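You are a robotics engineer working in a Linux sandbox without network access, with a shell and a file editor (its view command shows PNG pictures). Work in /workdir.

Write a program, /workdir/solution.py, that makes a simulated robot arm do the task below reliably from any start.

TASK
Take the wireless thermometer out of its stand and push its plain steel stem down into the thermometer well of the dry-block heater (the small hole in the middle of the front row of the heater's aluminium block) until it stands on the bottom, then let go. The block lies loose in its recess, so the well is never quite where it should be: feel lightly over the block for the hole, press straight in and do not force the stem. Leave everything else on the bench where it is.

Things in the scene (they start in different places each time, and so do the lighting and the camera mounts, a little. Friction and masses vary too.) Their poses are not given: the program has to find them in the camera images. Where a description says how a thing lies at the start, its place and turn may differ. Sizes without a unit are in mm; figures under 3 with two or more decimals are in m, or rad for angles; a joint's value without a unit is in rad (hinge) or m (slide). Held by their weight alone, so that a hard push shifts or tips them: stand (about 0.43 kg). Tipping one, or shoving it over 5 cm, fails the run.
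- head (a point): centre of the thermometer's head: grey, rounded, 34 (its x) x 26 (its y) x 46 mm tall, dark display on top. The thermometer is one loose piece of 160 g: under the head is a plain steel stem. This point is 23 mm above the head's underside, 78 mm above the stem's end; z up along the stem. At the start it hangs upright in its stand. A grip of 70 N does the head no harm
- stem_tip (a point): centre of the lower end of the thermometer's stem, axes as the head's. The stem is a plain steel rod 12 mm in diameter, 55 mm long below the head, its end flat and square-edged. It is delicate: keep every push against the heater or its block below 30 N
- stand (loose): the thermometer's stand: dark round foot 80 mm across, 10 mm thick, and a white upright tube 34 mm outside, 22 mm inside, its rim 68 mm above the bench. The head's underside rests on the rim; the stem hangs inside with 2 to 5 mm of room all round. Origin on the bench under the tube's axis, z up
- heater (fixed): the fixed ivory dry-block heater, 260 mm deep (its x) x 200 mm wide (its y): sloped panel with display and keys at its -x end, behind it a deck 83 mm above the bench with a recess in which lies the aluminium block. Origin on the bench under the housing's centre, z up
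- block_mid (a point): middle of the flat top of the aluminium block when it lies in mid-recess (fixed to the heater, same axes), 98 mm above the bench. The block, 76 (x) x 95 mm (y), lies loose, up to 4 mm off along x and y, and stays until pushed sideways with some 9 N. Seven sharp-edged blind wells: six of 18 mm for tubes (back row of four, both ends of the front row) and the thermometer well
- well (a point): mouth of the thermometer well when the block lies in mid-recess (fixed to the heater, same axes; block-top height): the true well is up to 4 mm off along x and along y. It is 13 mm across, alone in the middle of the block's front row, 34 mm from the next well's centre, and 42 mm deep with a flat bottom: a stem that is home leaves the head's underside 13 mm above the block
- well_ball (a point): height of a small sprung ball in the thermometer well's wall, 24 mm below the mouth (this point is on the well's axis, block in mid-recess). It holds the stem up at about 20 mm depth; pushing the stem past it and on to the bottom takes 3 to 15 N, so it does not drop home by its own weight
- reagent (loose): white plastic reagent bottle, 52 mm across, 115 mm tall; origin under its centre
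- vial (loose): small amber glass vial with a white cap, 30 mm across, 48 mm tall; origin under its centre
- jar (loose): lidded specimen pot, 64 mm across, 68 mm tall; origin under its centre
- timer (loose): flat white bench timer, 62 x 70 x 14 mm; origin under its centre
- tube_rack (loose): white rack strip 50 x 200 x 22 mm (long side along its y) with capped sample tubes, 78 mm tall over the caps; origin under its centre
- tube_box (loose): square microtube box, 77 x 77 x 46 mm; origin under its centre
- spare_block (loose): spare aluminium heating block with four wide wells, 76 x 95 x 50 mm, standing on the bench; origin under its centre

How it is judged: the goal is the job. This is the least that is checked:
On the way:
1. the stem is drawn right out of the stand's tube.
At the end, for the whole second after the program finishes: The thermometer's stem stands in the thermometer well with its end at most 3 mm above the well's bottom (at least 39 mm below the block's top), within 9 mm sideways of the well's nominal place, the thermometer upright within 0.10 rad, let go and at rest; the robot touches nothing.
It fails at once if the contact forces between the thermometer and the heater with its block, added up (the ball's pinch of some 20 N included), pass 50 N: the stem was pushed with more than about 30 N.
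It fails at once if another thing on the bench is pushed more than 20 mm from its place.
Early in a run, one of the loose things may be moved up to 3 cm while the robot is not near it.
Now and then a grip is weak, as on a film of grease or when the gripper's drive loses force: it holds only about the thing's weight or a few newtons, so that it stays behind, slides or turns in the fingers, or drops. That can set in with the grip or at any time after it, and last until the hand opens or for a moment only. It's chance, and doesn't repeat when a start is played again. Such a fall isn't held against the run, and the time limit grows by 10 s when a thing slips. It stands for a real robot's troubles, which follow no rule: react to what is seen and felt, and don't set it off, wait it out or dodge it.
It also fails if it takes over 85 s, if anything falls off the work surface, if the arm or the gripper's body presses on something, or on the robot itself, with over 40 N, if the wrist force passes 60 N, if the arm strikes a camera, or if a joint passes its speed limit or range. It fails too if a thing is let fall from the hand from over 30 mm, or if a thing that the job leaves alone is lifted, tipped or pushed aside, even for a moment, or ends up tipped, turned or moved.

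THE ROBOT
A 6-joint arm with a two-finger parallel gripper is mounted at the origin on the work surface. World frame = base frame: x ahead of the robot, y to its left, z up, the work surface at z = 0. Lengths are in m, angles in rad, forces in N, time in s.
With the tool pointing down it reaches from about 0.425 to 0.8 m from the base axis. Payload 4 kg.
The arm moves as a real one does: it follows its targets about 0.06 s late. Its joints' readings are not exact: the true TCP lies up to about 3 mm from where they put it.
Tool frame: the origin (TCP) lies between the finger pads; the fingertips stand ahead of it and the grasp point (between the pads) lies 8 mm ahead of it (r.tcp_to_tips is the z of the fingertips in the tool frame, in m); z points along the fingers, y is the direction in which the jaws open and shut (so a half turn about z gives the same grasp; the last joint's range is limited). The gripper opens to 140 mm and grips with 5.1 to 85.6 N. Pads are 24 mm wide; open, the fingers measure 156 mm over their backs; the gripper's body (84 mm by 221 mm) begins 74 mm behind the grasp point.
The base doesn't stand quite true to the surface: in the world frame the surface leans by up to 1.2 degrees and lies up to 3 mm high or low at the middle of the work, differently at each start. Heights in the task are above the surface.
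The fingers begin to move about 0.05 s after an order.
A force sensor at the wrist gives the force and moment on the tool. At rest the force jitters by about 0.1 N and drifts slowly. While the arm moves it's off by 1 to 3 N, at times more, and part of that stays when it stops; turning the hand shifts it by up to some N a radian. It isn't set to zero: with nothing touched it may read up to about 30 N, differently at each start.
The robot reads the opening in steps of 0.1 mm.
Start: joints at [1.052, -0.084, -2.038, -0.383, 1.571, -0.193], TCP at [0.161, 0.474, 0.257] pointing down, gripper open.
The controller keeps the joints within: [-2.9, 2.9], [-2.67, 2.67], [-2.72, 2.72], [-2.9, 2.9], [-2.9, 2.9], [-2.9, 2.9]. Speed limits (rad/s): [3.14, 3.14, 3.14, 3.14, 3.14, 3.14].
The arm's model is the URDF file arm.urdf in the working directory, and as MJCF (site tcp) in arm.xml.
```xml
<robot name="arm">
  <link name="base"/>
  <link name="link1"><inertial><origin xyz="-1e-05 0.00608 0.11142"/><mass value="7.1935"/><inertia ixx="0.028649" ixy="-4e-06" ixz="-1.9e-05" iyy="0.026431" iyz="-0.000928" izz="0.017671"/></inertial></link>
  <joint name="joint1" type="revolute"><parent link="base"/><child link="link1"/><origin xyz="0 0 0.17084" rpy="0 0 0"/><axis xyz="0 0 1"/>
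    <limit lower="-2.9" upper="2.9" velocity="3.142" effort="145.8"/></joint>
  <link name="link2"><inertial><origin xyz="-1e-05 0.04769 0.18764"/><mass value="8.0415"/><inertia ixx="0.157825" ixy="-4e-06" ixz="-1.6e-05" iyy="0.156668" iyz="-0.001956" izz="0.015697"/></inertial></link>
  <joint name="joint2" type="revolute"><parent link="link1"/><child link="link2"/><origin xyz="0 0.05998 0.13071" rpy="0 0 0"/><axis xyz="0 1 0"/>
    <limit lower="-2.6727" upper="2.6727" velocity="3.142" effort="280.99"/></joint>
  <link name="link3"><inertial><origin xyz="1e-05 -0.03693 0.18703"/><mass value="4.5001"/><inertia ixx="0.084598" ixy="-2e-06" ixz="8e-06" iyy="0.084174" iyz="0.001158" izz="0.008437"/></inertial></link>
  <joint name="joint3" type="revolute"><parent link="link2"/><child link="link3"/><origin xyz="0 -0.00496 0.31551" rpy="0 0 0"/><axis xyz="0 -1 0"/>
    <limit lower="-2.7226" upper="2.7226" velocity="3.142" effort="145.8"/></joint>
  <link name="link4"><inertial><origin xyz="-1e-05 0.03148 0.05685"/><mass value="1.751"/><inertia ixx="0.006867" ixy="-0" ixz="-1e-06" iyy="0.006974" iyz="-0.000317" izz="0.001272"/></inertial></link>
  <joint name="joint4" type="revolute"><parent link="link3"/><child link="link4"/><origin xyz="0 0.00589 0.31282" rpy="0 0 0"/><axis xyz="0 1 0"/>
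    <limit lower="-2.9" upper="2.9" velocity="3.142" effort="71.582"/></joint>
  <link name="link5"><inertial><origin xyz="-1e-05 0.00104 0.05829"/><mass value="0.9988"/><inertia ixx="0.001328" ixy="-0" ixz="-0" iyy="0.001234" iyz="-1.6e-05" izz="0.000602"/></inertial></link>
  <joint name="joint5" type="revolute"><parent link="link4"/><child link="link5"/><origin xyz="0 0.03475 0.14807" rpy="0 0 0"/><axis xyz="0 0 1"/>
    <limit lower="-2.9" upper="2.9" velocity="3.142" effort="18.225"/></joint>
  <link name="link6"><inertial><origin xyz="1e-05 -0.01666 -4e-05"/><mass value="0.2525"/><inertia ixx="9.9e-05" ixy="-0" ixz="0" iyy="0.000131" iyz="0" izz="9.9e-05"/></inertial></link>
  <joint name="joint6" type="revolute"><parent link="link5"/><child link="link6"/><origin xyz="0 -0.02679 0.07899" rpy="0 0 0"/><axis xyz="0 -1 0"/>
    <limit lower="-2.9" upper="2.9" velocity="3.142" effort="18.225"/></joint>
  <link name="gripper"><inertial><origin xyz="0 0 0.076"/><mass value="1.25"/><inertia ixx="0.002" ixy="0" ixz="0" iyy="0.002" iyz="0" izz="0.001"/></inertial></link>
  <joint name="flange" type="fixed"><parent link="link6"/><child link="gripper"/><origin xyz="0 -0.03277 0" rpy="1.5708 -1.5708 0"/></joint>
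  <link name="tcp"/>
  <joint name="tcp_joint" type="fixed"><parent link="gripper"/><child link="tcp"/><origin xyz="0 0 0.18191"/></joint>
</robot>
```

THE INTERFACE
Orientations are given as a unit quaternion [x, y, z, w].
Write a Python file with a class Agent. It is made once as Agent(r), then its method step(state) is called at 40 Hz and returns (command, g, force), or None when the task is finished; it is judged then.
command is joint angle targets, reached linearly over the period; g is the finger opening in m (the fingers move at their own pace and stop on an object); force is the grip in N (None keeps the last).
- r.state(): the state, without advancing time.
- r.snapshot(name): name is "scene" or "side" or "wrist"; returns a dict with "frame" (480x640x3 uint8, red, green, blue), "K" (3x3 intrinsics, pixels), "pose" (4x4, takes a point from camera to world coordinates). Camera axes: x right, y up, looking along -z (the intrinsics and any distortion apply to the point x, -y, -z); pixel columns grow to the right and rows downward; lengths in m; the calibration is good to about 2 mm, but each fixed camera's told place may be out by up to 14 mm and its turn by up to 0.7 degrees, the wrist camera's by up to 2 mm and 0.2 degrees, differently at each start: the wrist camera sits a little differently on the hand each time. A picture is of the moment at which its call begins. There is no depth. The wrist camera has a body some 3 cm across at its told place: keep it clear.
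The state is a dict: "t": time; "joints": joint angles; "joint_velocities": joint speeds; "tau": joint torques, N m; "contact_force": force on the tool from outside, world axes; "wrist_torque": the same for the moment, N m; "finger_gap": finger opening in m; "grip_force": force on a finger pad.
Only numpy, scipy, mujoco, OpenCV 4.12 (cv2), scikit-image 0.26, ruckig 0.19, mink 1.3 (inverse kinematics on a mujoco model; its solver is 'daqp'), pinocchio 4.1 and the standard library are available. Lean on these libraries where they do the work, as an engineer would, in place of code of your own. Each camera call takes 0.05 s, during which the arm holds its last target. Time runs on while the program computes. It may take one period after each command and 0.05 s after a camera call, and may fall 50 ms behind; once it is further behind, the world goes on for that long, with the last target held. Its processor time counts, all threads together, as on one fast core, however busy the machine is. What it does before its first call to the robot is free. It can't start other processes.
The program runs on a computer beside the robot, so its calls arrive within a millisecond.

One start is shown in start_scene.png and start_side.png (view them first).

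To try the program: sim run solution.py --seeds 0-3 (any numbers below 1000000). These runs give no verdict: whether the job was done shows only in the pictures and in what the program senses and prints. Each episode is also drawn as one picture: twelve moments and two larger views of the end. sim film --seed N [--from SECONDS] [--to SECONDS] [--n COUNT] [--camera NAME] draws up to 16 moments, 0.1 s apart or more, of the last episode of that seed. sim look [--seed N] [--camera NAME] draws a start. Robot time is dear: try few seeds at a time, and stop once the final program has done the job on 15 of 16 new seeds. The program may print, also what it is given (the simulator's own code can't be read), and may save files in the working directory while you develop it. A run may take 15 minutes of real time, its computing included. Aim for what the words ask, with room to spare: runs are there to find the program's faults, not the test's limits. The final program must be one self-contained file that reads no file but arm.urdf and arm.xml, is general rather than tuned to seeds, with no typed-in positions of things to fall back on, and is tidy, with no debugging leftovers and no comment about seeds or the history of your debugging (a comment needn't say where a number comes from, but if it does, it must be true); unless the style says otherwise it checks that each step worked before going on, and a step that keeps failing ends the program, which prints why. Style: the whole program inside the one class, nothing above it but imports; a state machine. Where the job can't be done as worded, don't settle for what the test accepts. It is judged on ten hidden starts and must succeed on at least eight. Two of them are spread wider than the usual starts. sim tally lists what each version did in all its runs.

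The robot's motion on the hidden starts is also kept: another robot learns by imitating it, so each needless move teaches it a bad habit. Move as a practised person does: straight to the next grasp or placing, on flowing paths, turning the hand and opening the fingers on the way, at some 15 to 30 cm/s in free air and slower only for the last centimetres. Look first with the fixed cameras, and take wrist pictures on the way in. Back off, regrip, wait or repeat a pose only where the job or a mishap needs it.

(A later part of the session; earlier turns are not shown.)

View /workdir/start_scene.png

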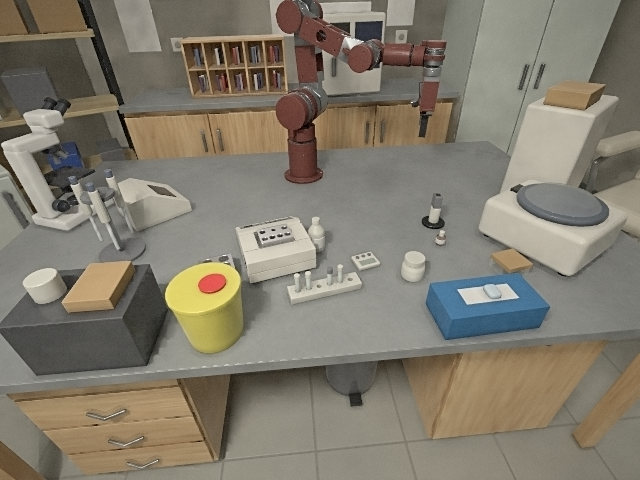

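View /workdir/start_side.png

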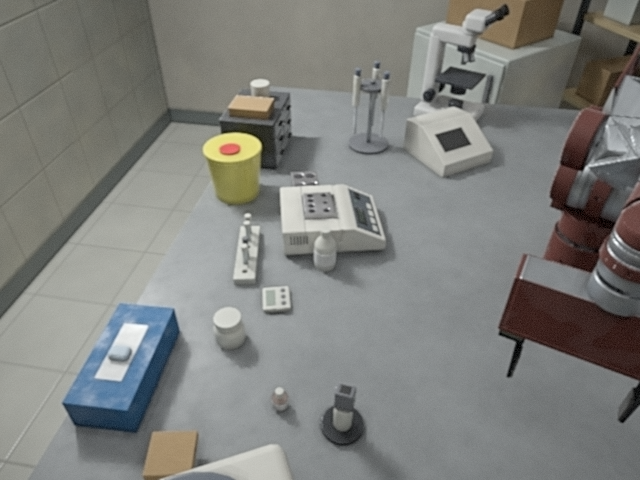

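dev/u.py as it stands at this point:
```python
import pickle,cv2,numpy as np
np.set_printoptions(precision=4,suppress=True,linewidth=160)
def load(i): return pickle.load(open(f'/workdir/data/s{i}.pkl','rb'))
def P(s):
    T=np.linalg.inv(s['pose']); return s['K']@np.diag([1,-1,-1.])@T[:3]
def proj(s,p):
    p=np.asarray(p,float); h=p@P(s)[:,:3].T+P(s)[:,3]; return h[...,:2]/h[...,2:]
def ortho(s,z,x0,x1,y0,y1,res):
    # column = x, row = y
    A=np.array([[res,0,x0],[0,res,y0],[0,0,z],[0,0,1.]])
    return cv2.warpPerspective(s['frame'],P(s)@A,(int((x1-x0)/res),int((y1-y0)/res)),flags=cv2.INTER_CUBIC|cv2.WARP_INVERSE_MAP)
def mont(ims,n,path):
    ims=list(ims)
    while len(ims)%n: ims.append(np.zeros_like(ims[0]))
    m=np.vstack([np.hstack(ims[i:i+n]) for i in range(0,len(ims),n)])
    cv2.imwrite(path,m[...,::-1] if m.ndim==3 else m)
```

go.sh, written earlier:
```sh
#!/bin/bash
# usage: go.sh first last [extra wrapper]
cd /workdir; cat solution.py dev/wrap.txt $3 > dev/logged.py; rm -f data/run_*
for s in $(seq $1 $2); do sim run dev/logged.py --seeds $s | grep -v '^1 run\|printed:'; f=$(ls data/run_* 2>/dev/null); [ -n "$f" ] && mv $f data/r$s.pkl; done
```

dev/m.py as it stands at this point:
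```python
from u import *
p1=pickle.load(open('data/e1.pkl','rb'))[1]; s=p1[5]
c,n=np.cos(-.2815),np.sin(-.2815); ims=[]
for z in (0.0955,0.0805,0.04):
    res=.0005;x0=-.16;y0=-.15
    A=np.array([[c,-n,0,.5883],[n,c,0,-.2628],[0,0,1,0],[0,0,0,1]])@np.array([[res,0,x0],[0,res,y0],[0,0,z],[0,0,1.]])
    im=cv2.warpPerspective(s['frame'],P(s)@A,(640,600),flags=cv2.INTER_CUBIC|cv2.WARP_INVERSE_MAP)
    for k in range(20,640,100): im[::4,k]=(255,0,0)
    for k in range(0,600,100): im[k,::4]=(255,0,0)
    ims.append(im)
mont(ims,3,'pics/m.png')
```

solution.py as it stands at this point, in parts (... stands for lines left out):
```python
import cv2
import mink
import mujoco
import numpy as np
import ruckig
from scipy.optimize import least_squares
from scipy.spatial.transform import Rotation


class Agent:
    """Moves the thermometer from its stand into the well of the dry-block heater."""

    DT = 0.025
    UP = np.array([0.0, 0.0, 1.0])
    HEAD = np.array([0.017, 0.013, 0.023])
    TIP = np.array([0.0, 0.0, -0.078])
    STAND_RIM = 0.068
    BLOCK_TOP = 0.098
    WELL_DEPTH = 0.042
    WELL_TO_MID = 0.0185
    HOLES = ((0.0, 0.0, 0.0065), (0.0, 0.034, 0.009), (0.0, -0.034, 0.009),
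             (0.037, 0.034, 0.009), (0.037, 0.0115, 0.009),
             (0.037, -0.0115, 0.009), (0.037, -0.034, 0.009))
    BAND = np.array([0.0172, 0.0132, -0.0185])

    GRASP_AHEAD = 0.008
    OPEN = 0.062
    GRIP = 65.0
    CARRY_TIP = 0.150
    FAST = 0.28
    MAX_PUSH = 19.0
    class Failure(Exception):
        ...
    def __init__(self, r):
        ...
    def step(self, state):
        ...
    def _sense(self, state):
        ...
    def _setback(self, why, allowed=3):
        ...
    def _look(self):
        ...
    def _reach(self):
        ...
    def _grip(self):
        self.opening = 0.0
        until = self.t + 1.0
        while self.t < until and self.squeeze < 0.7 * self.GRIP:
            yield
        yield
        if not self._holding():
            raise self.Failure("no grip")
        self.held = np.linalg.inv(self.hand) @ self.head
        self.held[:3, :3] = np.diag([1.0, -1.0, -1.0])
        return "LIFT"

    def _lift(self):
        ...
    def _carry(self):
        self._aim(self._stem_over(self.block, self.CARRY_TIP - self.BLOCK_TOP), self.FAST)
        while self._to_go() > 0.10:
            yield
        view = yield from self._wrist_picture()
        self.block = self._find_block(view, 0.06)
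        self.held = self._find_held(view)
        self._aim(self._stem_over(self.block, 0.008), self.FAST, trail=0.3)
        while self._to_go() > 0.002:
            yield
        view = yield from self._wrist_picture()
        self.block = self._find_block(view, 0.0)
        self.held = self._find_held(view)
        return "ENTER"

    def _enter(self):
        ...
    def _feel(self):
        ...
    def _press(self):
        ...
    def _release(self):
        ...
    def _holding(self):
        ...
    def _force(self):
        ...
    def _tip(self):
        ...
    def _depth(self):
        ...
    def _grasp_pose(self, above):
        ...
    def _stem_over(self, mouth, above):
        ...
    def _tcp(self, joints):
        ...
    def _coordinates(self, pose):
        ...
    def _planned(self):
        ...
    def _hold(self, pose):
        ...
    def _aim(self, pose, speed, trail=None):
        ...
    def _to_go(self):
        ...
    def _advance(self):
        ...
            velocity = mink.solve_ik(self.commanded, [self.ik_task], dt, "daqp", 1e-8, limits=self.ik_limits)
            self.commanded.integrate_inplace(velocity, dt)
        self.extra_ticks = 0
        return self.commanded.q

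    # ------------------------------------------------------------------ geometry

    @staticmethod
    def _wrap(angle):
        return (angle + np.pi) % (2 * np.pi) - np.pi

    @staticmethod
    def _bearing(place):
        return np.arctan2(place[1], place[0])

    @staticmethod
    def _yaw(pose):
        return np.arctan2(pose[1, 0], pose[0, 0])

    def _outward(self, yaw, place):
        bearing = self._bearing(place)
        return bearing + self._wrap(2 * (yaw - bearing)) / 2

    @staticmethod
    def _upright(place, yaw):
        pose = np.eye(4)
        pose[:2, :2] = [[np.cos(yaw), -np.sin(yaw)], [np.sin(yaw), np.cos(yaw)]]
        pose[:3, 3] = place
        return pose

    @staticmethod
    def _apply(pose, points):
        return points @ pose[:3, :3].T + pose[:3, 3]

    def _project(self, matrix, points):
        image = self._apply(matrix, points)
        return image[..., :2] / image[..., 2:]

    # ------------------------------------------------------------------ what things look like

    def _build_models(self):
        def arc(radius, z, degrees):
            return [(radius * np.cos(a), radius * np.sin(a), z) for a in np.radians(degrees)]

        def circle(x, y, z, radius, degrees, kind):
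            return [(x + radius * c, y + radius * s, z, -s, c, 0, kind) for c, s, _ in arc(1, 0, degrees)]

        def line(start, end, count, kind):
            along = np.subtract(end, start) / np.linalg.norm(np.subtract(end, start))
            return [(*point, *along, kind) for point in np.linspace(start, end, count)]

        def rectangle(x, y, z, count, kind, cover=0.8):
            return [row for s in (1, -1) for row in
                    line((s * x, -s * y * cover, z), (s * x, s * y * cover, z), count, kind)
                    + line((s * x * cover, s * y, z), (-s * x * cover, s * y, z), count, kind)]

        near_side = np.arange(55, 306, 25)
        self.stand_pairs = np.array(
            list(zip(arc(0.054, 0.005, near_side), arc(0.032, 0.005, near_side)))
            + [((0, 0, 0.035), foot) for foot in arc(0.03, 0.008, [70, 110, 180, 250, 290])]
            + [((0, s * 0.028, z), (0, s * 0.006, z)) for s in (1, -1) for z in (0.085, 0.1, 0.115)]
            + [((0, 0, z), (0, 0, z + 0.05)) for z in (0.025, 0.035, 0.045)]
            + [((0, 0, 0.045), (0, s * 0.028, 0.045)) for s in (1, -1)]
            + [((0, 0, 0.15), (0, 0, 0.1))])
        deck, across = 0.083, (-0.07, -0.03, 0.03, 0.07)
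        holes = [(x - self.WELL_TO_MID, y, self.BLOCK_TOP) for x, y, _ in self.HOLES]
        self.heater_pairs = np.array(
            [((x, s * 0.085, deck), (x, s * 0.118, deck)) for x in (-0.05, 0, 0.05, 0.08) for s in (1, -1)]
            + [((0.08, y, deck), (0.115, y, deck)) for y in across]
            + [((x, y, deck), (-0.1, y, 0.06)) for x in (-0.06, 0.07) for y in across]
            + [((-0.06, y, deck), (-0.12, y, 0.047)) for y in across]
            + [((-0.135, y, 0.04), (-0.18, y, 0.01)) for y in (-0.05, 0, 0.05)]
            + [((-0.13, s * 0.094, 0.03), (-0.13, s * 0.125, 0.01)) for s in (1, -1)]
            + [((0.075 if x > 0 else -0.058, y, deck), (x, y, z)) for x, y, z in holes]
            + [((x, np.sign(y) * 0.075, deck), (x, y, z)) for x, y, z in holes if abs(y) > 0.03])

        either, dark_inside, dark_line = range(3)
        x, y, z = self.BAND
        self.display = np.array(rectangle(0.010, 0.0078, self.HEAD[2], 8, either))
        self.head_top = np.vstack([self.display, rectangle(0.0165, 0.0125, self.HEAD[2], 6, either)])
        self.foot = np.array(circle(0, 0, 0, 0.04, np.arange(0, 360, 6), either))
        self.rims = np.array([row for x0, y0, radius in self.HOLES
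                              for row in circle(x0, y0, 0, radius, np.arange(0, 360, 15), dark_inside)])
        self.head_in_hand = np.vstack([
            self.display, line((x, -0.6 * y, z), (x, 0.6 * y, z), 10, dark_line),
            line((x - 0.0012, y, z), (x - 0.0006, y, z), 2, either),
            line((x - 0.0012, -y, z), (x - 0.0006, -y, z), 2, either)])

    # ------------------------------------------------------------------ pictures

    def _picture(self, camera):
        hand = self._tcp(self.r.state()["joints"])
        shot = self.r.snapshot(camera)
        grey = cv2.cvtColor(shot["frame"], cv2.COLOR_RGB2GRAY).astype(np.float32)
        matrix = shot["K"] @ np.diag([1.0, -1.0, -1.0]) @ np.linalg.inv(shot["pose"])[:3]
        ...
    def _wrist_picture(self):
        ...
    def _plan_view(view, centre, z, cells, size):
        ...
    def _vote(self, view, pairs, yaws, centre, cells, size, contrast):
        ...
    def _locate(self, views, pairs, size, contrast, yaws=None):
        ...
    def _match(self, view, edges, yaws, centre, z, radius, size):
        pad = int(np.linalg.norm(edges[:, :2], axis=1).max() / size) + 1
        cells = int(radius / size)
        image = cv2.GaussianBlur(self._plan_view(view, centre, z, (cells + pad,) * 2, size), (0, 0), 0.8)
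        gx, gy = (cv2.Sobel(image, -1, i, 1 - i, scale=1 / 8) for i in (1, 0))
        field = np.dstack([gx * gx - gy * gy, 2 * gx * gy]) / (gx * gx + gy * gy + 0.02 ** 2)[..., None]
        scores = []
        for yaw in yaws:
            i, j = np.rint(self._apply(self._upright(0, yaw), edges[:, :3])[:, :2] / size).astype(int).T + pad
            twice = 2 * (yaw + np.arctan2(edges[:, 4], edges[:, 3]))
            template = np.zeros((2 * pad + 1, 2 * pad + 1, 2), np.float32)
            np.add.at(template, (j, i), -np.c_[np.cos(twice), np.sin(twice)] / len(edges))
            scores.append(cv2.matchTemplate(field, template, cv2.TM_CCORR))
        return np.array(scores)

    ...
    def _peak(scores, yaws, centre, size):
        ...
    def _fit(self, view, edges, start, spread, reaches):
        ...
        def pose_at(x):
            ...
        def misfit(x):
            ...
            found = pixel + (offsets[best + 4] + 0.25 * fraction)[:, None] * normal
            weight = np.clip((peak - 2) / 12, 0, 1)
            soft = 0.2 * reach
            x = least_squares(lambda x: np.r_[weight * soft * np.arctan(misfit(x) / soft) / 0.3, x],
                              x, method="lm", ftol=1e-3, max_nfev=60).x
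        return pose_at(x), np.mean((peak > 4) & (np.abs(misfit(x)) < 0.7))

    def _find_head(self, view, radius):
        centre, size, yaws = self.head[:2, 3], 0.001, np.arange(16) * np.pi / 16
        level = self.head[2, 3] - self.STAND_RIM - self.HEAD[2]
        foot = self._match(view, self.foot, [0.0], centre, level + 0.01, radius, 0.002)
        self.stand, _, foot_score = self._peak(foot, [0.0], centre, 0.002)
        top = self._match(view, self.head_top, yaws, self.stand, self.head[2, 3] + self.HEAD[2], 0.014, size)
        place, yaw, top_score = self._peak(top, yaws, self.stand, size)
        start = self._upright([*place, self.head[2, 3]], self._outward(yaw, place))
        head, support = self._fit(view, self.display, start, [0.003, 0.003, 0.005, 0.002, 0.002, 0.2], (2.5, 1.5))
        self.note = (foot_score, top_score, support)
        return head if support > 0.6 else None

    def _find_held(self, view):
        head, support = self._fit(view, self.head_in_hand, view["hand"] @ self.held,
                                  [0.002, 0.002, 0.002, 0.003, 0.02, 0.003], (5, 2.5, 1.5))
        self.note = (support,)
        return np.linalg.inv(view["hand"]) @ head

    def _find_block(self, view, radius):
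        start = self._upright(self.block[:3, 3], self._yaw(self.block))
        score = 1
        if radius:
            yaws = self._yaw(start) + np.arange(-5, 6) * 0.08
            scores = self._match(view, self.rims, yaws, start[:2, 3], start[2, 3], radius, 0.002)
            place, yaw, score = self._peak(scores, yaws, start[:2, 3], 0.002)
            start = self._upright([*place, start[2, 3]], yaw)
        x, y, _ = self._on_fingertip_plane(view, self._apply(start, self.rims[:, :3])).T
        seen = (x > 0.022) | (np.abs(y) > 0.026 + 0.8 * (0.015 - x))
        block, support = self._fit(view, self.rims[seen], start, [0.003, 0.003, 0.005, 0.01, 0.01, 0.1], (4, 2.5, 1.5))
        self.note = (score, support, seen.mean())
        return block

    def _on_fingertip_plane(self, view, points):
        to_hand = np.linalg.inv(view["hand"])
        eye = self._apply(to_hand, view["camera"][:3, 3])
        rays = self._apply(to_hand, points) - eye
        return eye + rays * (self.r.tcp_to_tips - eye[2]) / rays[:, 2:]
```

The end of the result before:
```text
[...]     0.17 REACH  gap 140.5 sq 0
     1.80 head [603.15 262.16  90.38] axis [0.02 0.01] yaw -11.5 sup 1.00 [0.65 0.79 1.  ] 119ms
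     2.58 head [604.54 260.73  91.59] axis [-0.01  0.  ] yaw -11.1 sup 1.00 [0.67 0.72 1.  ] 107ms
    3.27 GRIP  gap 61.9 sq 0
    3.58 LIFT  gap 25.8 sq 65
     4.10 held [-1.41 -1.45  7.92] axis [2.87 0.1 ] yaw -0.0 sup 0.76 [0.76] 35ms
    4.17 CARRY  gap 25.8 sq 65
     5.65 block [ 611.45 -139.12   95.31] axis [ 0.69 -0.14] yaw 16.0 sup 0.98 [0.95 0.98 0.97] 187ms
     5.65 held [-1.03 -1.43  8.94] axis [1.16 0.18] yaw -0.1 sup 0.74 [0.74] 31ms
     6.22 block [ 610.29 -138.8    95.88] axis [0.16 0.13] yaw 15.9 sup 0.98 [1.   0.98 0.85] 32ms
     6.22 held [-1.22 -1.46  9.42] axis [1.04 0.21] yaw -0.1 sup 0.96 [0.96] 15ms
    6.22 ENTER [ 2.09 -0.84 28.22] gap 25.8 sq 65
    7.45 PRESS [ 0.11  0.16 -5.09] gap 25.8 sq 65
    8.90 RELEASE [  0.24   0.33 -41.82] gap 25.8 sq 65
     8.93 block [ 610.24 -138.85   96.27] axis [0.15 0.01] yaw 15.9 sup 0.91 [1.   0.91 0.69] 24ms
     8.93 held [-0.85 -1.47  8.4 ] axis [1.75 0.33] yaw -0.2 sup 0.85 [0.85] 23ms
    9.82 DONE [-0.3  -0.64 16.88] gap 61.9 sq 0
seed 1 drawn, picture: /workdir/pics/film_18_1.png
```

```bash
cd /workdir; cat > dev/ov.py <<'E'
from u import *
import sys
def pr(M,p): h=p@M[:3,:3].T+M[:3,3]; return h[...,:2]/h[...,2:]
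def overlay(v,box,k,extra=True):
    x0,y0,x1,y1=box
    im=cv2.resize(v['grey'][y0:y1,x0:x1],None,fx=k,fy=k,interpolation=cv2.INTER_CUBIC); im=np.clip((im/255.)**0.7*270,0,255).astype(np.uint8); im=np.dstack([im]*3)
    for e,s,T,sup in v['fits']:
        pts=e[:,:3]
        if len(e)<70 and extra:
            a=np.linspace(-1.5,1.5,9); pts=np.vstack([pts,np.c_[.006*np.cos(a),.006*np.sin(a),0*a-.078]])
        for u in pr(v['matrix']@T,pts): cv2.circle(im,tuple(np.rint((u-[x0,y0]+.5)*k-.5).astype(int).tolist()),1,(255,0,0),-1)
    cv2.putText(im,'%.1f'%v['t'],(3,14),0,.5,(255,255,0))
    return im
if __name__=='__main__':
    ims=[]
    for s in sys.argv[1:]:
        log,views=pickle.load(open(f'data/r{s}.pkl','rb'))
        ims+=[overlay(v,(255,215,345,355),5) for v in [v for v in views if v['state'] not in('LOOK','REACH')][:4]]
    mont(ims,4,'pics/m.png')
E
python dev/ov.py 0 1
```

View /workdir/pics/m.png

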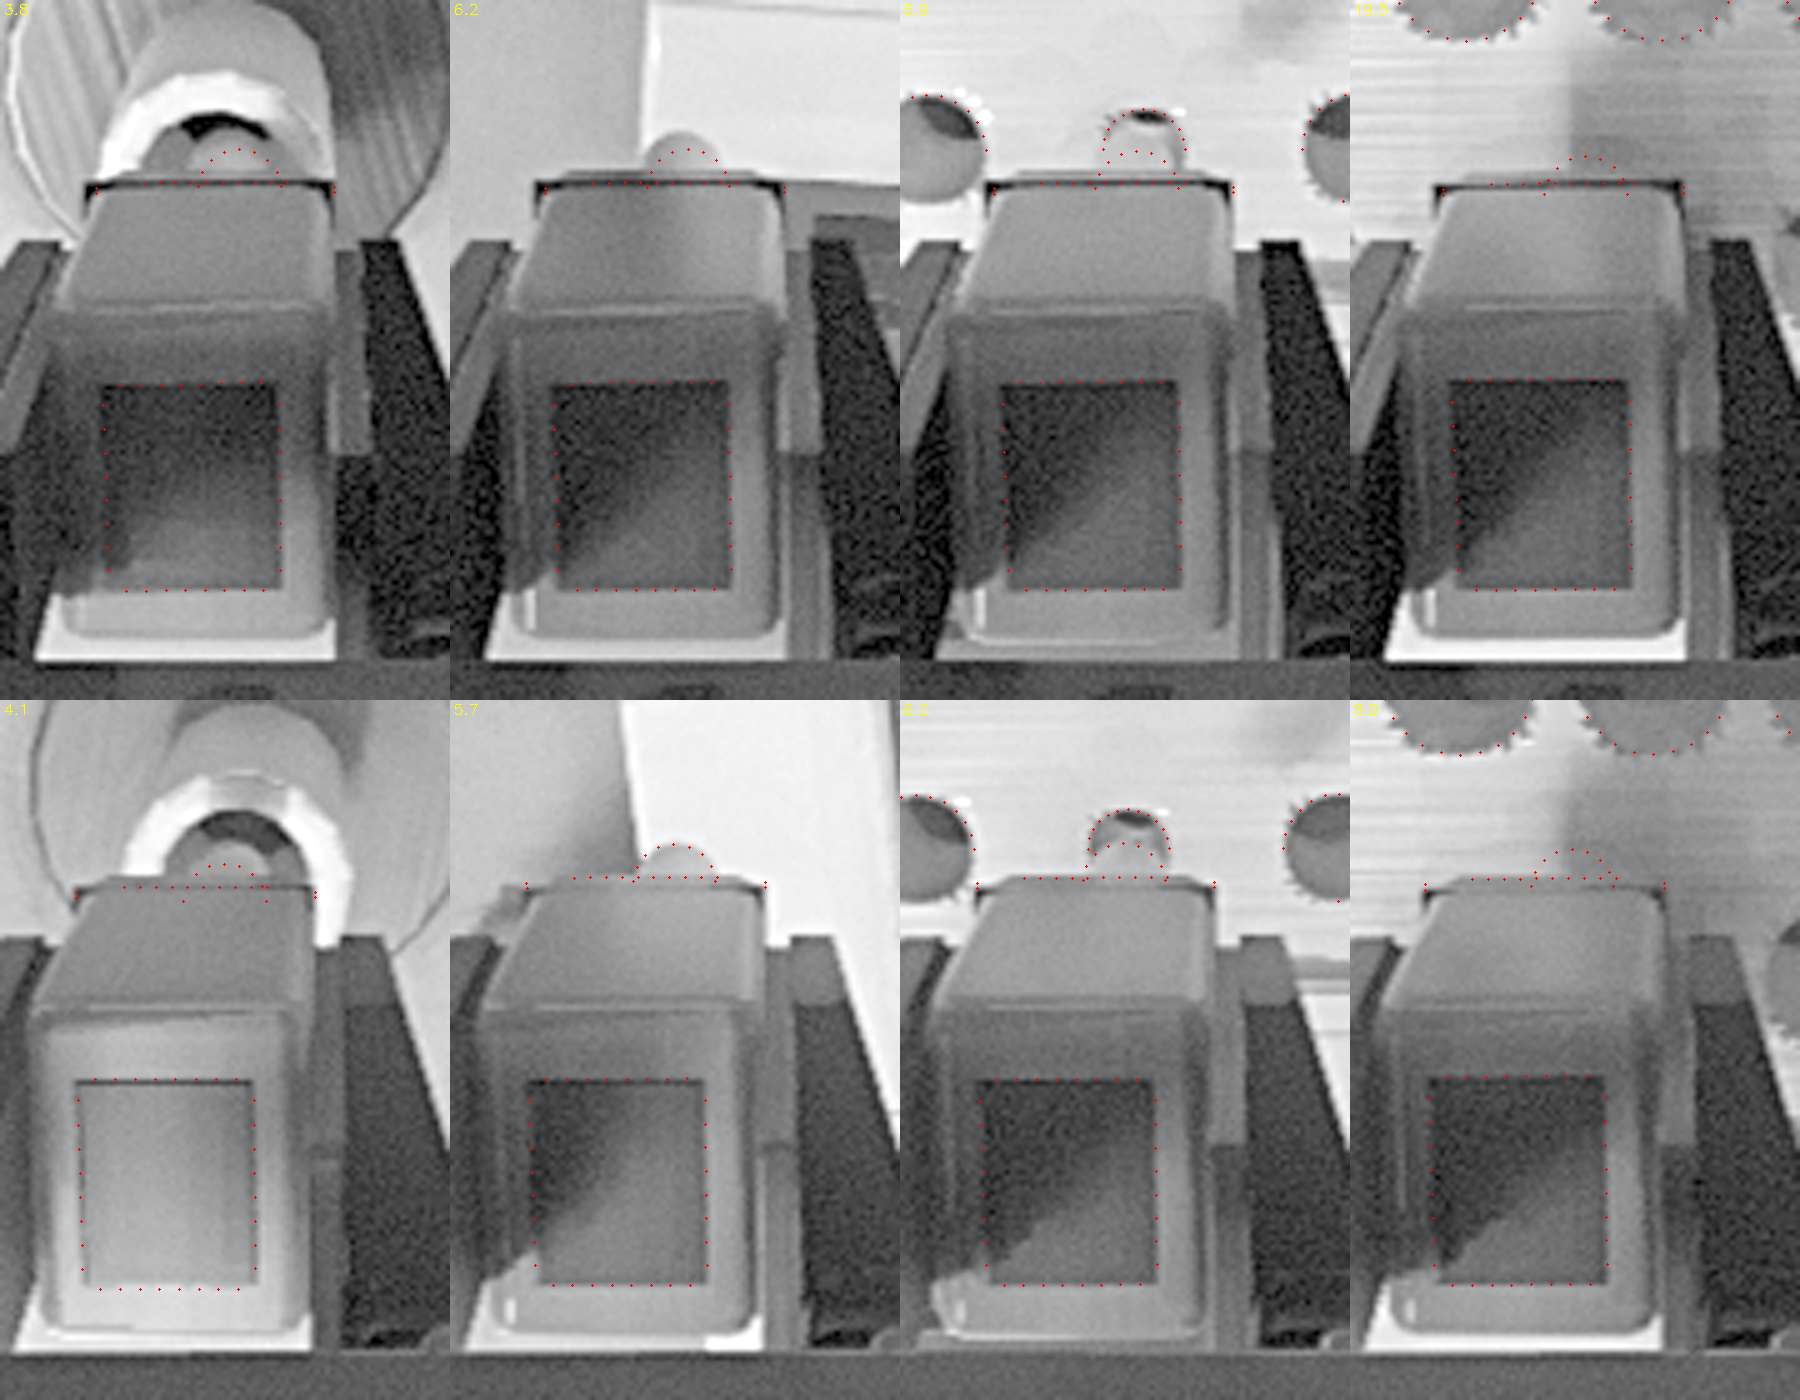

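```bash
cd /workdir; cat > dev/off.py <<'E'
import sys; sys.path.insert(0,'/workdir')
from u import *
import solution, time
class R: tcp_to_tips=0.019
def agent(): return solution.Agent(R())
def run(s):
    log,views=pickle.load(open(f'/workdir/data/r{s}.pkl','rb'))
    for v in views: v['grey']=v['grey'].astype(np.float32); v['log']=cv2.log(v['grey']+20)
    return log,views
E
cat > dev/m.py <<'E'
from off import *
import cProfile,pstats
a=agent(); log,V=run(0)
a.head=V[2]['fits'][0][2]; a.block=V[5]['fits'][0][2]
def f():
    for i in range(5): a._find_head(V[2],.08); a._find_block(V[5],.06)
cProfile.run('f()','/tmp/p'); pstats.Stats('/tmp/p').sort_stats('tottime').print_stats(8)
print(cv2.getBuildInformation()[:0], cv2.useOptimized())
E
python dev/m.py | tail -18
```

```text

         79780 function calls (79617 primitive calls) in 1.716 seconds

   Ordered by: internal time
   List reduced from 200 to 8 due to restriction <8>

   ncalls  tottime  percall  cumtime  percall filename:lineno(function)
      140    1.344    0.010    1.344    0.010 {matchTemplate}
      850    0.047    0.000    0.047    0.000 {Rodrigues}
       15    0.024    0.002    1.426    0.095 /workdir/solution.py:440(_match)
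     1020    0.021    0.000    0.021    0.000 /workdir/solution.py:328(_apply)
      850    0.019    0.000    0.074    0.000 /workdir/solution.py:463(pose_at)
      805    0.014    0.000    0.152    0.000 /workdir/solution.py:491(<lambda>)
       10    0.014    0.001    0.282    0.028 /workdir/solution.py:460(_fit)


 True
```

```bash
cd /workdir; python - <<'E'
import re
s=open('solution.py').read()
def sub(a,b,new):
    global s
    i=s.index(a); j=s.index(b,i); s=s[:i]+new+s[j:]
s=s.replace("from scipy.optimize import least_squares\n","")
sub("        field = np.dstack(","    @staticmethod\n    def _peak",'''        field = (gx + 1j * gy) ** 2 / (gx * gx + gy * gy + 0.02 ** 2)
        windows = np.lib.stride_tricks.sliding_window_view(field.astype(np.complex64), (2 * cells + 1,) * 2)
        scores = []
        for yaw in yaws:
            i, j = np.rint(self._apply(self._upright(0, yaw), edges[:, :3])[:, :2] / size).astype(int).T + pad
            facing = -np.exp(-2j * (yaw + np.arctan2(edges[:, 4], edges[:, 3]))).astype(np.complex64)
            scores.append(np.tensordot(facing, windows[j, i], 1).real / len(edges))
        return np.array(scores)

''')
sub("    def _fit(","    def _find_head",'''    @staticmethod
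    def _shift(change):
        pose = np.eye(4)
        pose[:3, 3], pose[:3, :3] = change[:3], Rotation.from_rotvec(change[3:]).as_matrix()
        return pose

    def _outline(self, matrix, edges):
        pixel = self._project(matrix, edges[:, :3])
        along = self._project(matrix, edges[:, :3] + 1e-4 * edges[:, 3:6]) - pixel
        along /= np.linalg.norm(along, axis=-1, keepdims=True)
        return pixel, along, along[..., ::-1] * [-1, 1]

    def _fit(self, view, edges, start, spread, reaches):
        points, rows, change = edges[:, :3], np.arange(len(edges)), np.zeros(6)
        prior = np.diag(0.3 / np.array(spread)) ** 2
        for reach in reaches:
            matrix = view["matrix"] @ start @ self._shift(change)
            pixel, along, normal = self._outline(matrix, edges)
            offsets = np.arange(-reach - 0.75, reach + 0.8, 0.25)
            rays = pixel[:, None] + offsets[:, None] * normal[:, None]
            profile = np.mean([cv2.remap(view["grey"], (rays + k * along[:, None]).astype(np.float32), None,
                                         cv2.INTER_CUBIC) for k in (-1, 0, 1)], axis=0)
            slope = profile[:, 4:] - profile[:, :-4]
            slope = np.where(edges[:, 6:] > 0, slope, np.abs(slope))
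            best = slope[:, 1:-1].argmax(axis=1) + 1
            before, peak, after = (slope[rows, best + k] for k in (-1, 0, 1))
            fraction = np.clip((after - before) / (2 * np.maximum(2 * peak - before - after, 1e-6)), -1, 1)
            seen_at = offsets[best + 2] + 0.25 * fraction
            pull = normal @ matrix[:2, :3] - np.sum(normal * pixel, axis=1, keepdims=True) * matrix[2, :3]
            pull /= self._apply(matrix, points)[:, 2:]
            jacobian = np.hstack([pull, np.cross(points, pull)])
            misfit, step = seen_at, np.zeros(6)
            for scale in (reach, 0.4 * reach, 0.25 * reach, 0.25 * reach):
                weighted = jacobian.T * np.clip((peak - 2) / 10, 0, 1) / (1 + (misfit / scale) ** 2)
                step = np.linalg.solve(weighted @ jacobian + prior, weighted @ seen_at - prior @ change)
                misfit = seen_at - jacobian @ step
            change += step
        return start @ self._shift(change), np.mean((peak > 3.5) & (np.abs(misfit) < 0.7))

''')
sub("    def _find_held","    def _find_block",'''    def _find_held(self, view):
        head, support = self._fit(view, self.display, view["hand"] @ self.held,
                                  [0.002, 0.002, 0.002, 0.001, 0.001, 0.003], (5, 2.5, 1.5))
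        matrix = view["matrix"] @ head
        pixel, _, normal = self._outline(matrix, self.stem_end)
        moves = np.stack(np.meshgrid(np.arange(-2, 2.1, 0.5), np.arange(-5, 5.1, 0.5)), axis=-1).reshape(-1, 1, 2)
        outside, inside = (cv2.remap(view["log"], (pixel + moves + k * normal).astype(np.float32), None,
                                     cv2.INTER_LINEAR) for k in (0.8, -0.8))
        scores = np.tanh((outside - inside) / 0.08).mean(axis=1)
        tip = self._project(matrix, self.TIP)
        per_turn = np.column_stack([(self._project(matrix, self.TIP + 1e-4 * np.array(d)) - tip) / 1e-4
                                    for d in ((0, 0.101, 0), (-0.101, 0, 0))])
        turn = self._shift(np.r_[0, 0, 0, np.linalg.solve(per_turn, moves[scores.argmax(), 0]), 0])
        turn[:3, 3] = self.HEAD[2] * (self.UP - turn[:3, 2])
        head, support = self._fit(view, np.vstack([self.display, self.stem_end]), head @ turn,
                                  [0.002, 0.002, 0.002, 0.005, 0.01, 0.003], (1.0, 1.0))
        held = np.linalg.inv(view["hand"]) @ head
        self.note = (support, scores.max(), *self._apply(held, self.TIP) * 1e3)
        if scores.max() > self.tip_score:
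            self.tip_score = scores.max()
            return held
        return self.held

''')
sub("        self.head_in_hand =","    # ------------------------------------------------------------------ pictures",'''        self.stem_end = np.array(circle(0, 0, self.TIP[2], 0.006, np.arange(-60, 61, 8), dark_inside))

''')
s=s.replace("either, dark_inside, dark_line = range(3)\n        x, y, z = self.BAND\n","either, dark_inside = 0, 1\n")
s=s.replace("    BAND = np.array([0.0172, 0.0132, -0.0185])\n","")
s=s.replace("        self.held[:3, :3] = np.diag([1.0, -1.0, -1.0])\n","        self.held[:3, :3] = np.diag([1.0, -1.0, -1.0])\n        self.tip_score = 0.0\n")
s=s.replace("self._match(view, self.rims, yaws","self._match(view, self.rims[::2], yaws")
s=s.replace("""        self.block = self._find_block(view, 0.0)
        self.held = self._find_held(view)
""","""        self.block = self._find_block(view, 0.0)
        self._find_held(view)
""")
open('solution.py','w').write(s)
E
cat > dev/m.py <<'E'
from off import *
for s in (0,1):
    a=agent(); log,V=run(s)
    a.head=V[2]['fits'][0][2]; a.block=V[5]['fits'][0][2]
    t=time.process_time(); print(a._find_head(V[2],.08)[:3,3],a.note,time.process_time()-t)
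    t=time.process_time(); print(a._find_block(V[5],.06)[:3,2:].T,a.note,time.process_time()-t)
    for v in V[4:7]:
        a.held=np.diag([1,-1,-1,1.]); a.held[2,3]=.008; a.tip_score=0
        t=time.process_time(); h=a._find_held(v); print(h[:3,3]*1e3,np.degrees(h[:2,2]),np.array(a.note),time.process_time()-t)
E
python dev/m.py
```

```text
[0.4695 0.3878 0.0967] (np.float32(0.7392398), np.float32(0.8323711), np.float64(1.0)) 0.03378694799999993
[[ 0.0022 -0.015   0.9999]
 [ 0.5891 -0.2631  0.0945]] (np.float32(0.94085896), np.float64(0.9583333333333334), np.float64(1.0)) 0.06696951200000001
[1.4334 0.5262 5.0346] [-1.5148  0.941 ] [ 0.875   0.8891  3.4956 -0.7549 82.9968] 0.04504798200000004
[-0.2367  0.6129  7.2574] [0.0909 0.8052] [ 0.9375  0.9919 -0.3605 -0.4832 85.2496] 0.031117059000000058
[1.3652 1.036  5.4054] [-1.7125 -0.1819] [ 0.8958  0.9946  3.6965  1.2836 83.3701] 0.031089723000000236
[0.6032 0.2621 0.0903] (np.float32(0.6462749), np.float32(0.76306725), np.float64(1.0)) 0.037604790000000055
[[ 0.0145 -0.0036  0.9999]
 [ 0.6114 -0.1391  0.0953]] (np.float32(0.95051), np.float64(0.9757575757575757), np.float64(0.9821428571428571)) 0.06727977999999979
[ 1.6954 -0.8643  5.5681] [-1.5803 -0.8185] [ 0.8958  0.9999  3.8467  0.25   83.5305] 0.031975773000000096
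[-0.9275 -1.3094  8.7446] [ 1.1308 -0.1263] [ 0.8542  0.87   -2.4669 -1.1375 86.7292] 0.031271386000000234
[ 1.0566 -1.1382  6.8478] [-1.5439 -0.1334] [ 0.9375  1.      3.1583 -0.9566 84.8193] 0.03081895000000001
```

```bash
cd /workdir; python - <<'E'
s=open('solution.py').read()
s=s.replace("np.arange(-2, 2.1, 0.5), np.arange(-5, 5.1, 0.5)","np.arange(-1.5, 1.6, 0.5), np.arange(-4, 4.1, 0.5)")
s=s.replace("""        self.held = self._find_held(view)
        while self._tip()[2] < self.head[2, 3] - self.HEAD[2] + 0.012:""","""        self._find_held(view)
        self.tip_score = 0.0
        while self._tip()[2] < self.head[2, 3] - self.HEAD[2] + 0.012:""")
s=s.replace("""        while self._to_go() > 0.10:
""","""        while np.linalg.norm(self._tip()[:2] - self.head[:2, 3]) < 0.06:
            yield
        view = yield from self._wrist_picture()
        self.held = self._find_held(view)
        while self._to_go() > 0.10:
""")
s=s.replace("""        self.block = self._find_block(view, 0.06)
        self.held = self._find_held(view)""","""        self.block = self._find_block(view, 0.06)
        self._find_held(view)""")
open('solution.py','w').write(s)
E
dev/go.sh 2 7
```

```text
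seed 2: ran (15.6 s, 0.05 s of it while the program computed)
  peaks (forces smoothed over 0.04 s; joint_speed as a share of its limit): {'wrist_N': 27.02, 'joint_speed': 0.39}
    0.00 LOOK  gap 140.5 sq 0
    0.17 REACH  gap 140.5 sq 0
     1.60 head [490.21 169.75  85.09] axis [ 0.01 -0.02] yaw 13.4 sup 1.00 [0.75 0.82 1.  ] 19ms
     2.12 head [487.78 172.32  88.95] axis [0.01 0.  ] yaw 13.5 sup 1.00 [0.67 0.84 1.  ] 12ms
    2.83 GRIP  gap 61.9 sq 0
    3.12 LIFT  gap 25.8 sq 65
     3.67 held [0.34 0.52 5.32] axis [0.39 0.15] yaw 0.1 sup 0.92 [ 0.92  0.19 -0.2   0.31 83.32] 3ms
    3.75 CARRY  gap 25.8 sq 65
     4.38 held [0.67 0.38 4.92] axis [0.02 0.61] yaw 0.1 sup 1.00 [ 1.    0.98  0.65 -0.46 82.91] 3ms
     5.25 block [ 463.38 -256.93   89.55] axis [ 0.1  -1.57] yaw -13.9 sup 0.75 [0.89 0.75 1.  ] 8ms
     5.25 held [0.67 0.38 4.92] axis [0.02 0.61] yaw 0.1 sup 0.96 [ 0.96  0.87  0.61 -0.57 82.89] 0ms
     5.92 block [ 462.52 -255.14   89.89] axis [-0.26 -0.4 ] yaw -13.6 sup 0.99 [1.   0.99 0.92] 8ms
     5.92 held [0.67 0.38 4.92] axis [0.02 0.61] yaw 0.1 sup 0.85 [ 0.85  0.69  2.85  0.05 81.84] 3ms
    5.92 ENTER [ 1.5  -1.17 28.25] gap 25.8 sq 65
    7.30 PRESS [ 0.08  0.11 -5.29] gap 25.8 sq 65
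    13.30 RELEASE [  1.17   0.5  -39.27] gap 25.8 sq 65
     13.32 block [ 463.5  -255.23   91.13] axis [-0.59 -0.64] yaw -13.7 sup 0.97 [1.   0.97 0.7 ] 3ms
     13.32 held [0.67 0.38 4.92] axis [0.02 0.61] yaw 0.1 sup 0.92 [ 0.92  0.42  0.34 -0.41 84.  ] 4ms
    14.25 DONE [ 1.03  0.43 20.08] gap 61.9 sq 0
seed 2 drawn, picture: /workdir/pics/film_19_2.png
seed 3: ran (11.47 s)
  peaks (forces smoothed over 0.04 s; joint_speed as a share of its limit): {'wrist_N': 18.53, 'joint_speed': 0.43}
    0.00 LOOK  gap 140.5 sq 0
    0.12 REACH  gap 140.5 sq 0
     1.25 head [459.33 289.9   84.85] axis [-0. -0.] yaw -14.9 sup 1.00 [0.71 0.73 1.  ] 11ms
     2.10 head [458.75 289.28  87.14] axis [-0.01  0.  ] yaw -14.3 sup 1.00 [0.73 0.86 1.  ] 11ms
    2.83 GRIP  gap 61.9 sq 0
    3.12 LIFT  gap 25.8 sq 65
     3.67 held [-1.43  0.04  9.92] axis [-0.92  0.11] yaw 0.0 sup 0.79 [ 0.79  0.19 -0.18 -0.11 87.91] 7ms
    3.75 CARRY  gap 25.8 sq 65
     4.38 held [-0.4  -0.07  7.52] axis [-0.78  0.6 ] yaw -0.1 sup 0.92 [ 0.92  0.91  0.66 -0.89 85.51] 12ms
     5.78 block [ 513.01 -250.8    89.64] axis [-1.01 -0.65] yaw 3.3 sup 0.96 [0.88 0.96 1.  ] 20ms
     5.78 held [-0.16 -0.03  6.9 ] axis [-0.68  0.6 ] yaw -0.1 sup 0.92 [ 0.92  1.    0.76 -0.86 84.89] 7ms
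     6.47 block [ 512.08 -250.48   90.77] axis [-0.78 -0.42] yaw 3.3 sup 0.97 [1.   0.97 0.91] 3ms
     6.47 held [-0.4  -0.07  7.52] axis [-0.78  0.6 ] yaw -0.1 sup 0.83 [ 0.83  0.65  2.83 -1.36 84.46] 4ms
    6.47 ENTER [ 1.5  -1.41 27.59] gap 25.8 sq 65
    7.83 PRESS [ 0.11 -0.01 -5.31] gap 25.8 sq 65
    9.20 RELEASE [  1.06  -0.52 -40.72] gap 25.8 sq 65
     9.22 block [ 512.18 -250.59   91.63] axis [-1.14 -0.56] yaw 3.2 sup 0.98 [1.   0.98 0.7 ] 7ms
     9.22 held [-0.4  -0.07  7.52] axis [-0.78  0.6 ] yaw -0.1 sup 0.85 [ 0.85  0.31  2.32 -0.85 84.27] 3ms
    10.12 DONE [ 1.57  0.18 17.35] gap 61.9 sq 0
seed 3 drawn, picture: /workdir/pics/film_20_3.png
seed 4: ran (15.25 s)
  peaks (forces smoothed over 0.04 s; joint_speed as a share of its limit): {'wrist_N': 18.61, 'joint_speed': 0.38}
    0.00 LOOK  gap 140.5 sq 0
    0.12 REACH  gap 140.5 sq 0
     1.62 head [513.35 145.02  91.26] axis [-0.    0.04] yaw 12.7 sup 1.00 [0.81 0.87 1.  ] 12ms
     2.17 head [512.46 143.43  91.64] axis [-0.01  0.  ] yaw 11.9 sup 1.00 [0.74 0.83 1.  ] 7ms
    2.88 GRIP  gap 61.9 sq 0
    3.17 LIFT  gap 25.8 sq 65
     3.73 held [2.76 0.22 3.23] axis [-1.92  0.15] yaw 0.0 sup 0.88 [ 0.88  0.6   5.38  0.01 81.18] 3ms
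    3.80 CARRY  gap 25.8 sq 65
     4.42 held [0.26 0.13 5.89] axis [1.1  0.01] yaw -0.0 sup 1.00 [ 1.    1.   -1.24  0.11 83.87] 3ms
     4.88 block [ 532.48 -135.54   97.92] axis [0.24 0.1 ] yaw -13.9 sup 0.98 [0.95 0.98 1.  ] 15ms
     4.88 held [0.26 0.13 5.89] axis [1.1  0.01] yaw -0.0 sup 0.94 [ 0.94  0.99 -1.22  0.02 83.91] 7ms
     5.55 block [ 531.44 -135.38   98.52] axis [-0.15  0.11] yaw -13.8 sup 0.87 [1.   0.87 0.85] 8ms
     5.55 held [0.26 0.13 5.89] axis [1.1  0.01] yaw -0.0 sup 0.79 [ 0.79  0.38  0.2  -0.56 83.23] 8ms
    5.55 ENTER [ 2.05 -0.67 25.76] gap 25.8 sq 65
    6.95 PRESS [ 0.08 -0.01 -5.34] gap 25.8 sq 65
    12.95 RELEASE [  1.1   -0.34 -39.8 ] gap 25.8 sq 65
     12.97 block [ 532.03 -135.52   99.81] axis [-0.16 -0.3 ] yaw -13.9 sup 0.73 [1.   0.73 0.7 ] 3ms
     12.97 held [0.26 0.13 5.89] axis [1.1  0.01] yaw -0.0 sup 0.73 [ 0.73  0.45  5.11  2.4  71.1 ] 4ms
    13.90 DONE [ 1.42  0.72 19.52] gap 61.9 sq 0
seed 4 drawn, picture: /workdir/pics/film_21_4.png
seed 5: ran (13.32 s, 0.12 s of it while the program computed)
  peaks (forces smoothed over 0.04 s; joint_speed as a share of its limit): {'wrist_N': 20.29, 'joint_speed': 0.33}
    0.00 LOOK  gap 140.5 sq 0
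    0.25 REACH  gap 140.5 sq 0
     1.75 head [544.64 214.24  90.7 ] axis [-0.02  0.01] yaw 39.3 sup 1.00 [0.85 0.69 1.  ] 11ms
     2.45 head [544.01 213.42  91.15] axis [-0. -0.] yaw 39.6 sup 1.00 [0.75 0.81 1.  ] 8ms
    3.15 GRIP  gap 61.9 sq 0
    3.45 LIFT  gap 25.8 sq 65
     3.98 held [2.56 0.87 3.5 ] axis [-1.92 -0.04] yaw -0.0 sup 0.94 [ 0.94  0.13  5.17  0.93 81.46] 8ms
    4.05 CARRY  gap 25.8 sq 65
     4.67 held [0.92 0.55 5.56] axis [-0.29  0.58] yaw 0.1 sup 0.96 [ 0.96  1.    1.31 -0.24 83.56] 7ms
     5.58 block [ 507.99 -201.26   89.01] axis [ 0.02 -1.27] yaw -7.0 sup 0.93 [0.86 0.93 1.  ] 11ms
     5.58 held [0.92 0.55 5.56] axis [-0.29  0.58] yaw 0.1 sup 1.00 [ 1.    1.    1.22 -0.31 83.65] 4ms
     6.22 block [ 507.05 -201.25   89.87] axis [-0.12 -0.7 ] yaw -7.0 sup 0.96 [1.   0.96 0.93] 4ms
     6.22 held [0.92 0.55 5.56] axis [-0.29  0.58] yaw 0.1 sup 0.79 [ 0.79  0.62  5.24  0.34 76.77] 3ms
    6.22 ENTER [ 1.65  0.79 29.55] gap 25.8 sq 65
    7.53 PRESS [ 0.03  0.06 -5.3 ] gap 25.8 sq 65
    11.03 RELEASE [ -0.84   0.62 -41.72] gap 25.8 sq 65
     11.05 block [ 507.47 -201.34   90.75] axis [-0.7  -0.48] yaw -7.1 sup 0.96 [1.   0.96 0.71] 0ms
     11.05 held [0.92 0.55 5.56] axis [-0.29  0.58] yaw 0.1 sup 0.88 [ 0.88  0.68  3.13  1.05 81.2 ] 4ms
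    11.97 DONE [-1.12  1.81 17.22] gap 61.9 sq 0
seed 5 drawn, picture: /workdir/pics/film_22_5.png
seed 6: ran (4.63 s)
  peaks (forces smoothed over 0.04 s; joint_speed as a share of its limit): {'wrist_N': 9.56, 'joint_speed': 0.35}
    0.00 LOOK  gap 140.5 sq 0
    0.12 REACH  gap 140.5 sq 0
     1.57 head [581.86 344.74  93.39] axis [0.02 0.03] yaw -0.9 sup 1.00 [0.68 0.81 1.  ] 12ms
     2.33 head [581.01 343.38  93.98] axis [-0.02  0.  ] yaw -0.3 sup 0.97 [0.79 0.8  0.97] 8ms
    3.02 GRIP  gap 61.9 sq 0
    Traceback (most recent call last):
      File "/workdir/dev/logged.py", line 575, in step
        try: out=super().step(st)
                 ~~~~~~~~~~~~^^^^
      File "/workdir/dev/logged.py", line 70, in step
        return self._advance(), self.opening, self.GRIP
               ~~~~~~~~~~~~~^^
      File "/workdir/dev/logged.py", line 297, in _advance
        generator.update(plan, output)
        ~~~~~~~~~~~~~~~~^^^^^^^^^^^^^^
    ruckig.RuckigError: 
    [ruckig] error in step 2 in dof: 2 for t sync: 0.000000 input: 
    inp.synchronization = Synchronization.Phase
    inp.current_position = [0.5810137992429354, 0.3433773372983728, -0.004922993981617606, 2.844648805161188e-19, 1.900898017779274e-19]
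    inp.current_velocity = [3.469446951953614e-18, -3.469446951953614e-18, 2.392320095248004e-17, 4.336808689942018e-19, 2.168404344971009e-19]
    inp.current_acceleration = [0, 0, -2.220446049250313e-16, 0, 0]
    inp.target_position = [0.5810137992429353, 0.3433773372983728, -0.004922993981617663, 0, 0]
    inp.target_velocity = [0, 0, 0, 0, 0]
    inp.target_acceleration = [0, 0, 0, 0, 0]
    inp.max_velocity = [0.1555634918610836, 0.1555634918609973, 1.3, 0.8, 0.8]
    inp.max_acceleration = [0.6, 0.6, 3, 2, 2]
    inp.max_jerk = [3, 3, 15, 10, 10]
    inp.max_position = [inf, inf, inf, inf, inf]
    inp.min_position = [-inf, -inf, -inf, -inf, -inf]
    
    
    3.33 LIFT  gap 25.8 sq 65
seed 6 drawn, picture: /workdir/pics/film_23_6.png
seed 7: stopped at 95.01 s: out of time (95.01 s, 0.23 s of it while the program computed)
  peaks (forces smoothed over 0.04 s; joint_speed as a share of its limit): {'wrist_N': 17.7, 'joint_speed': 0.43}
    0.00 LOOK  gap 140.5 sq 0
    0.35 REACH  gap 140.5 sq 0
     1.30 head [454.91 364.83  93.35] axis [-0.02  0.02] yaw -40.1 sup 1.00 [0.8 0.8 1. ] 15ms
     2.60 head [454.99 363.92  97.37] axis [-0.  0.] yaw -40.2 sup 1.00 [0.82 0.76 1.  ] 8ms
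    3.30 GRIP  gap 61.9 sq 0
    3.60 LIFT  gap 25.8 sq 65
     4.12 held [-0.26 -0.53  6.79] axis [1.34 0.87] yaw 0.1 sup 0.85 [ 0.85  0.15 -2.08 -1.71 84.75] 11ms
    4.20 CARRY  gap 25.8 sq 65
     4.83 held [-0.   -0.28  6.52] axis [1.03 0.39] yaw -0.0 sup 0.92 [ 0.92  0.8  -1.41 -0.82 84.51] 8ms
     5.83 block [567.82 -65.65  94.36] axis [-0.77 -0.65] yaw -8.9 sup 0.98 [0.93 0.98 1.  ] 23ms
     5.83 held [  8.57   0.49 -11.11] axis [ 1.21 -0.17] yaw -0.0 sup 0.81 [ 0.81  0.91  6.92  0.72 66.87] 8ms
     6.55 block [566.65 -65.49  95.75] axis [-0.69 -0.66] yaw -8.8 sup 0.94 [1.   0.94 0.86] 3ms
     6.55 held [-0.   -0.28  6.52] axis [1.03 0.39] yaw -0.0 sup 0.65 [ 0.65  0.89  6.63  0.96 74.33] 3ms
    6.55 ENTER [ 0.87  0.66 22.93] gap 25.8 sq 65
seed 7 drawn, picture: /workdir/pics/film_24_7.png
```

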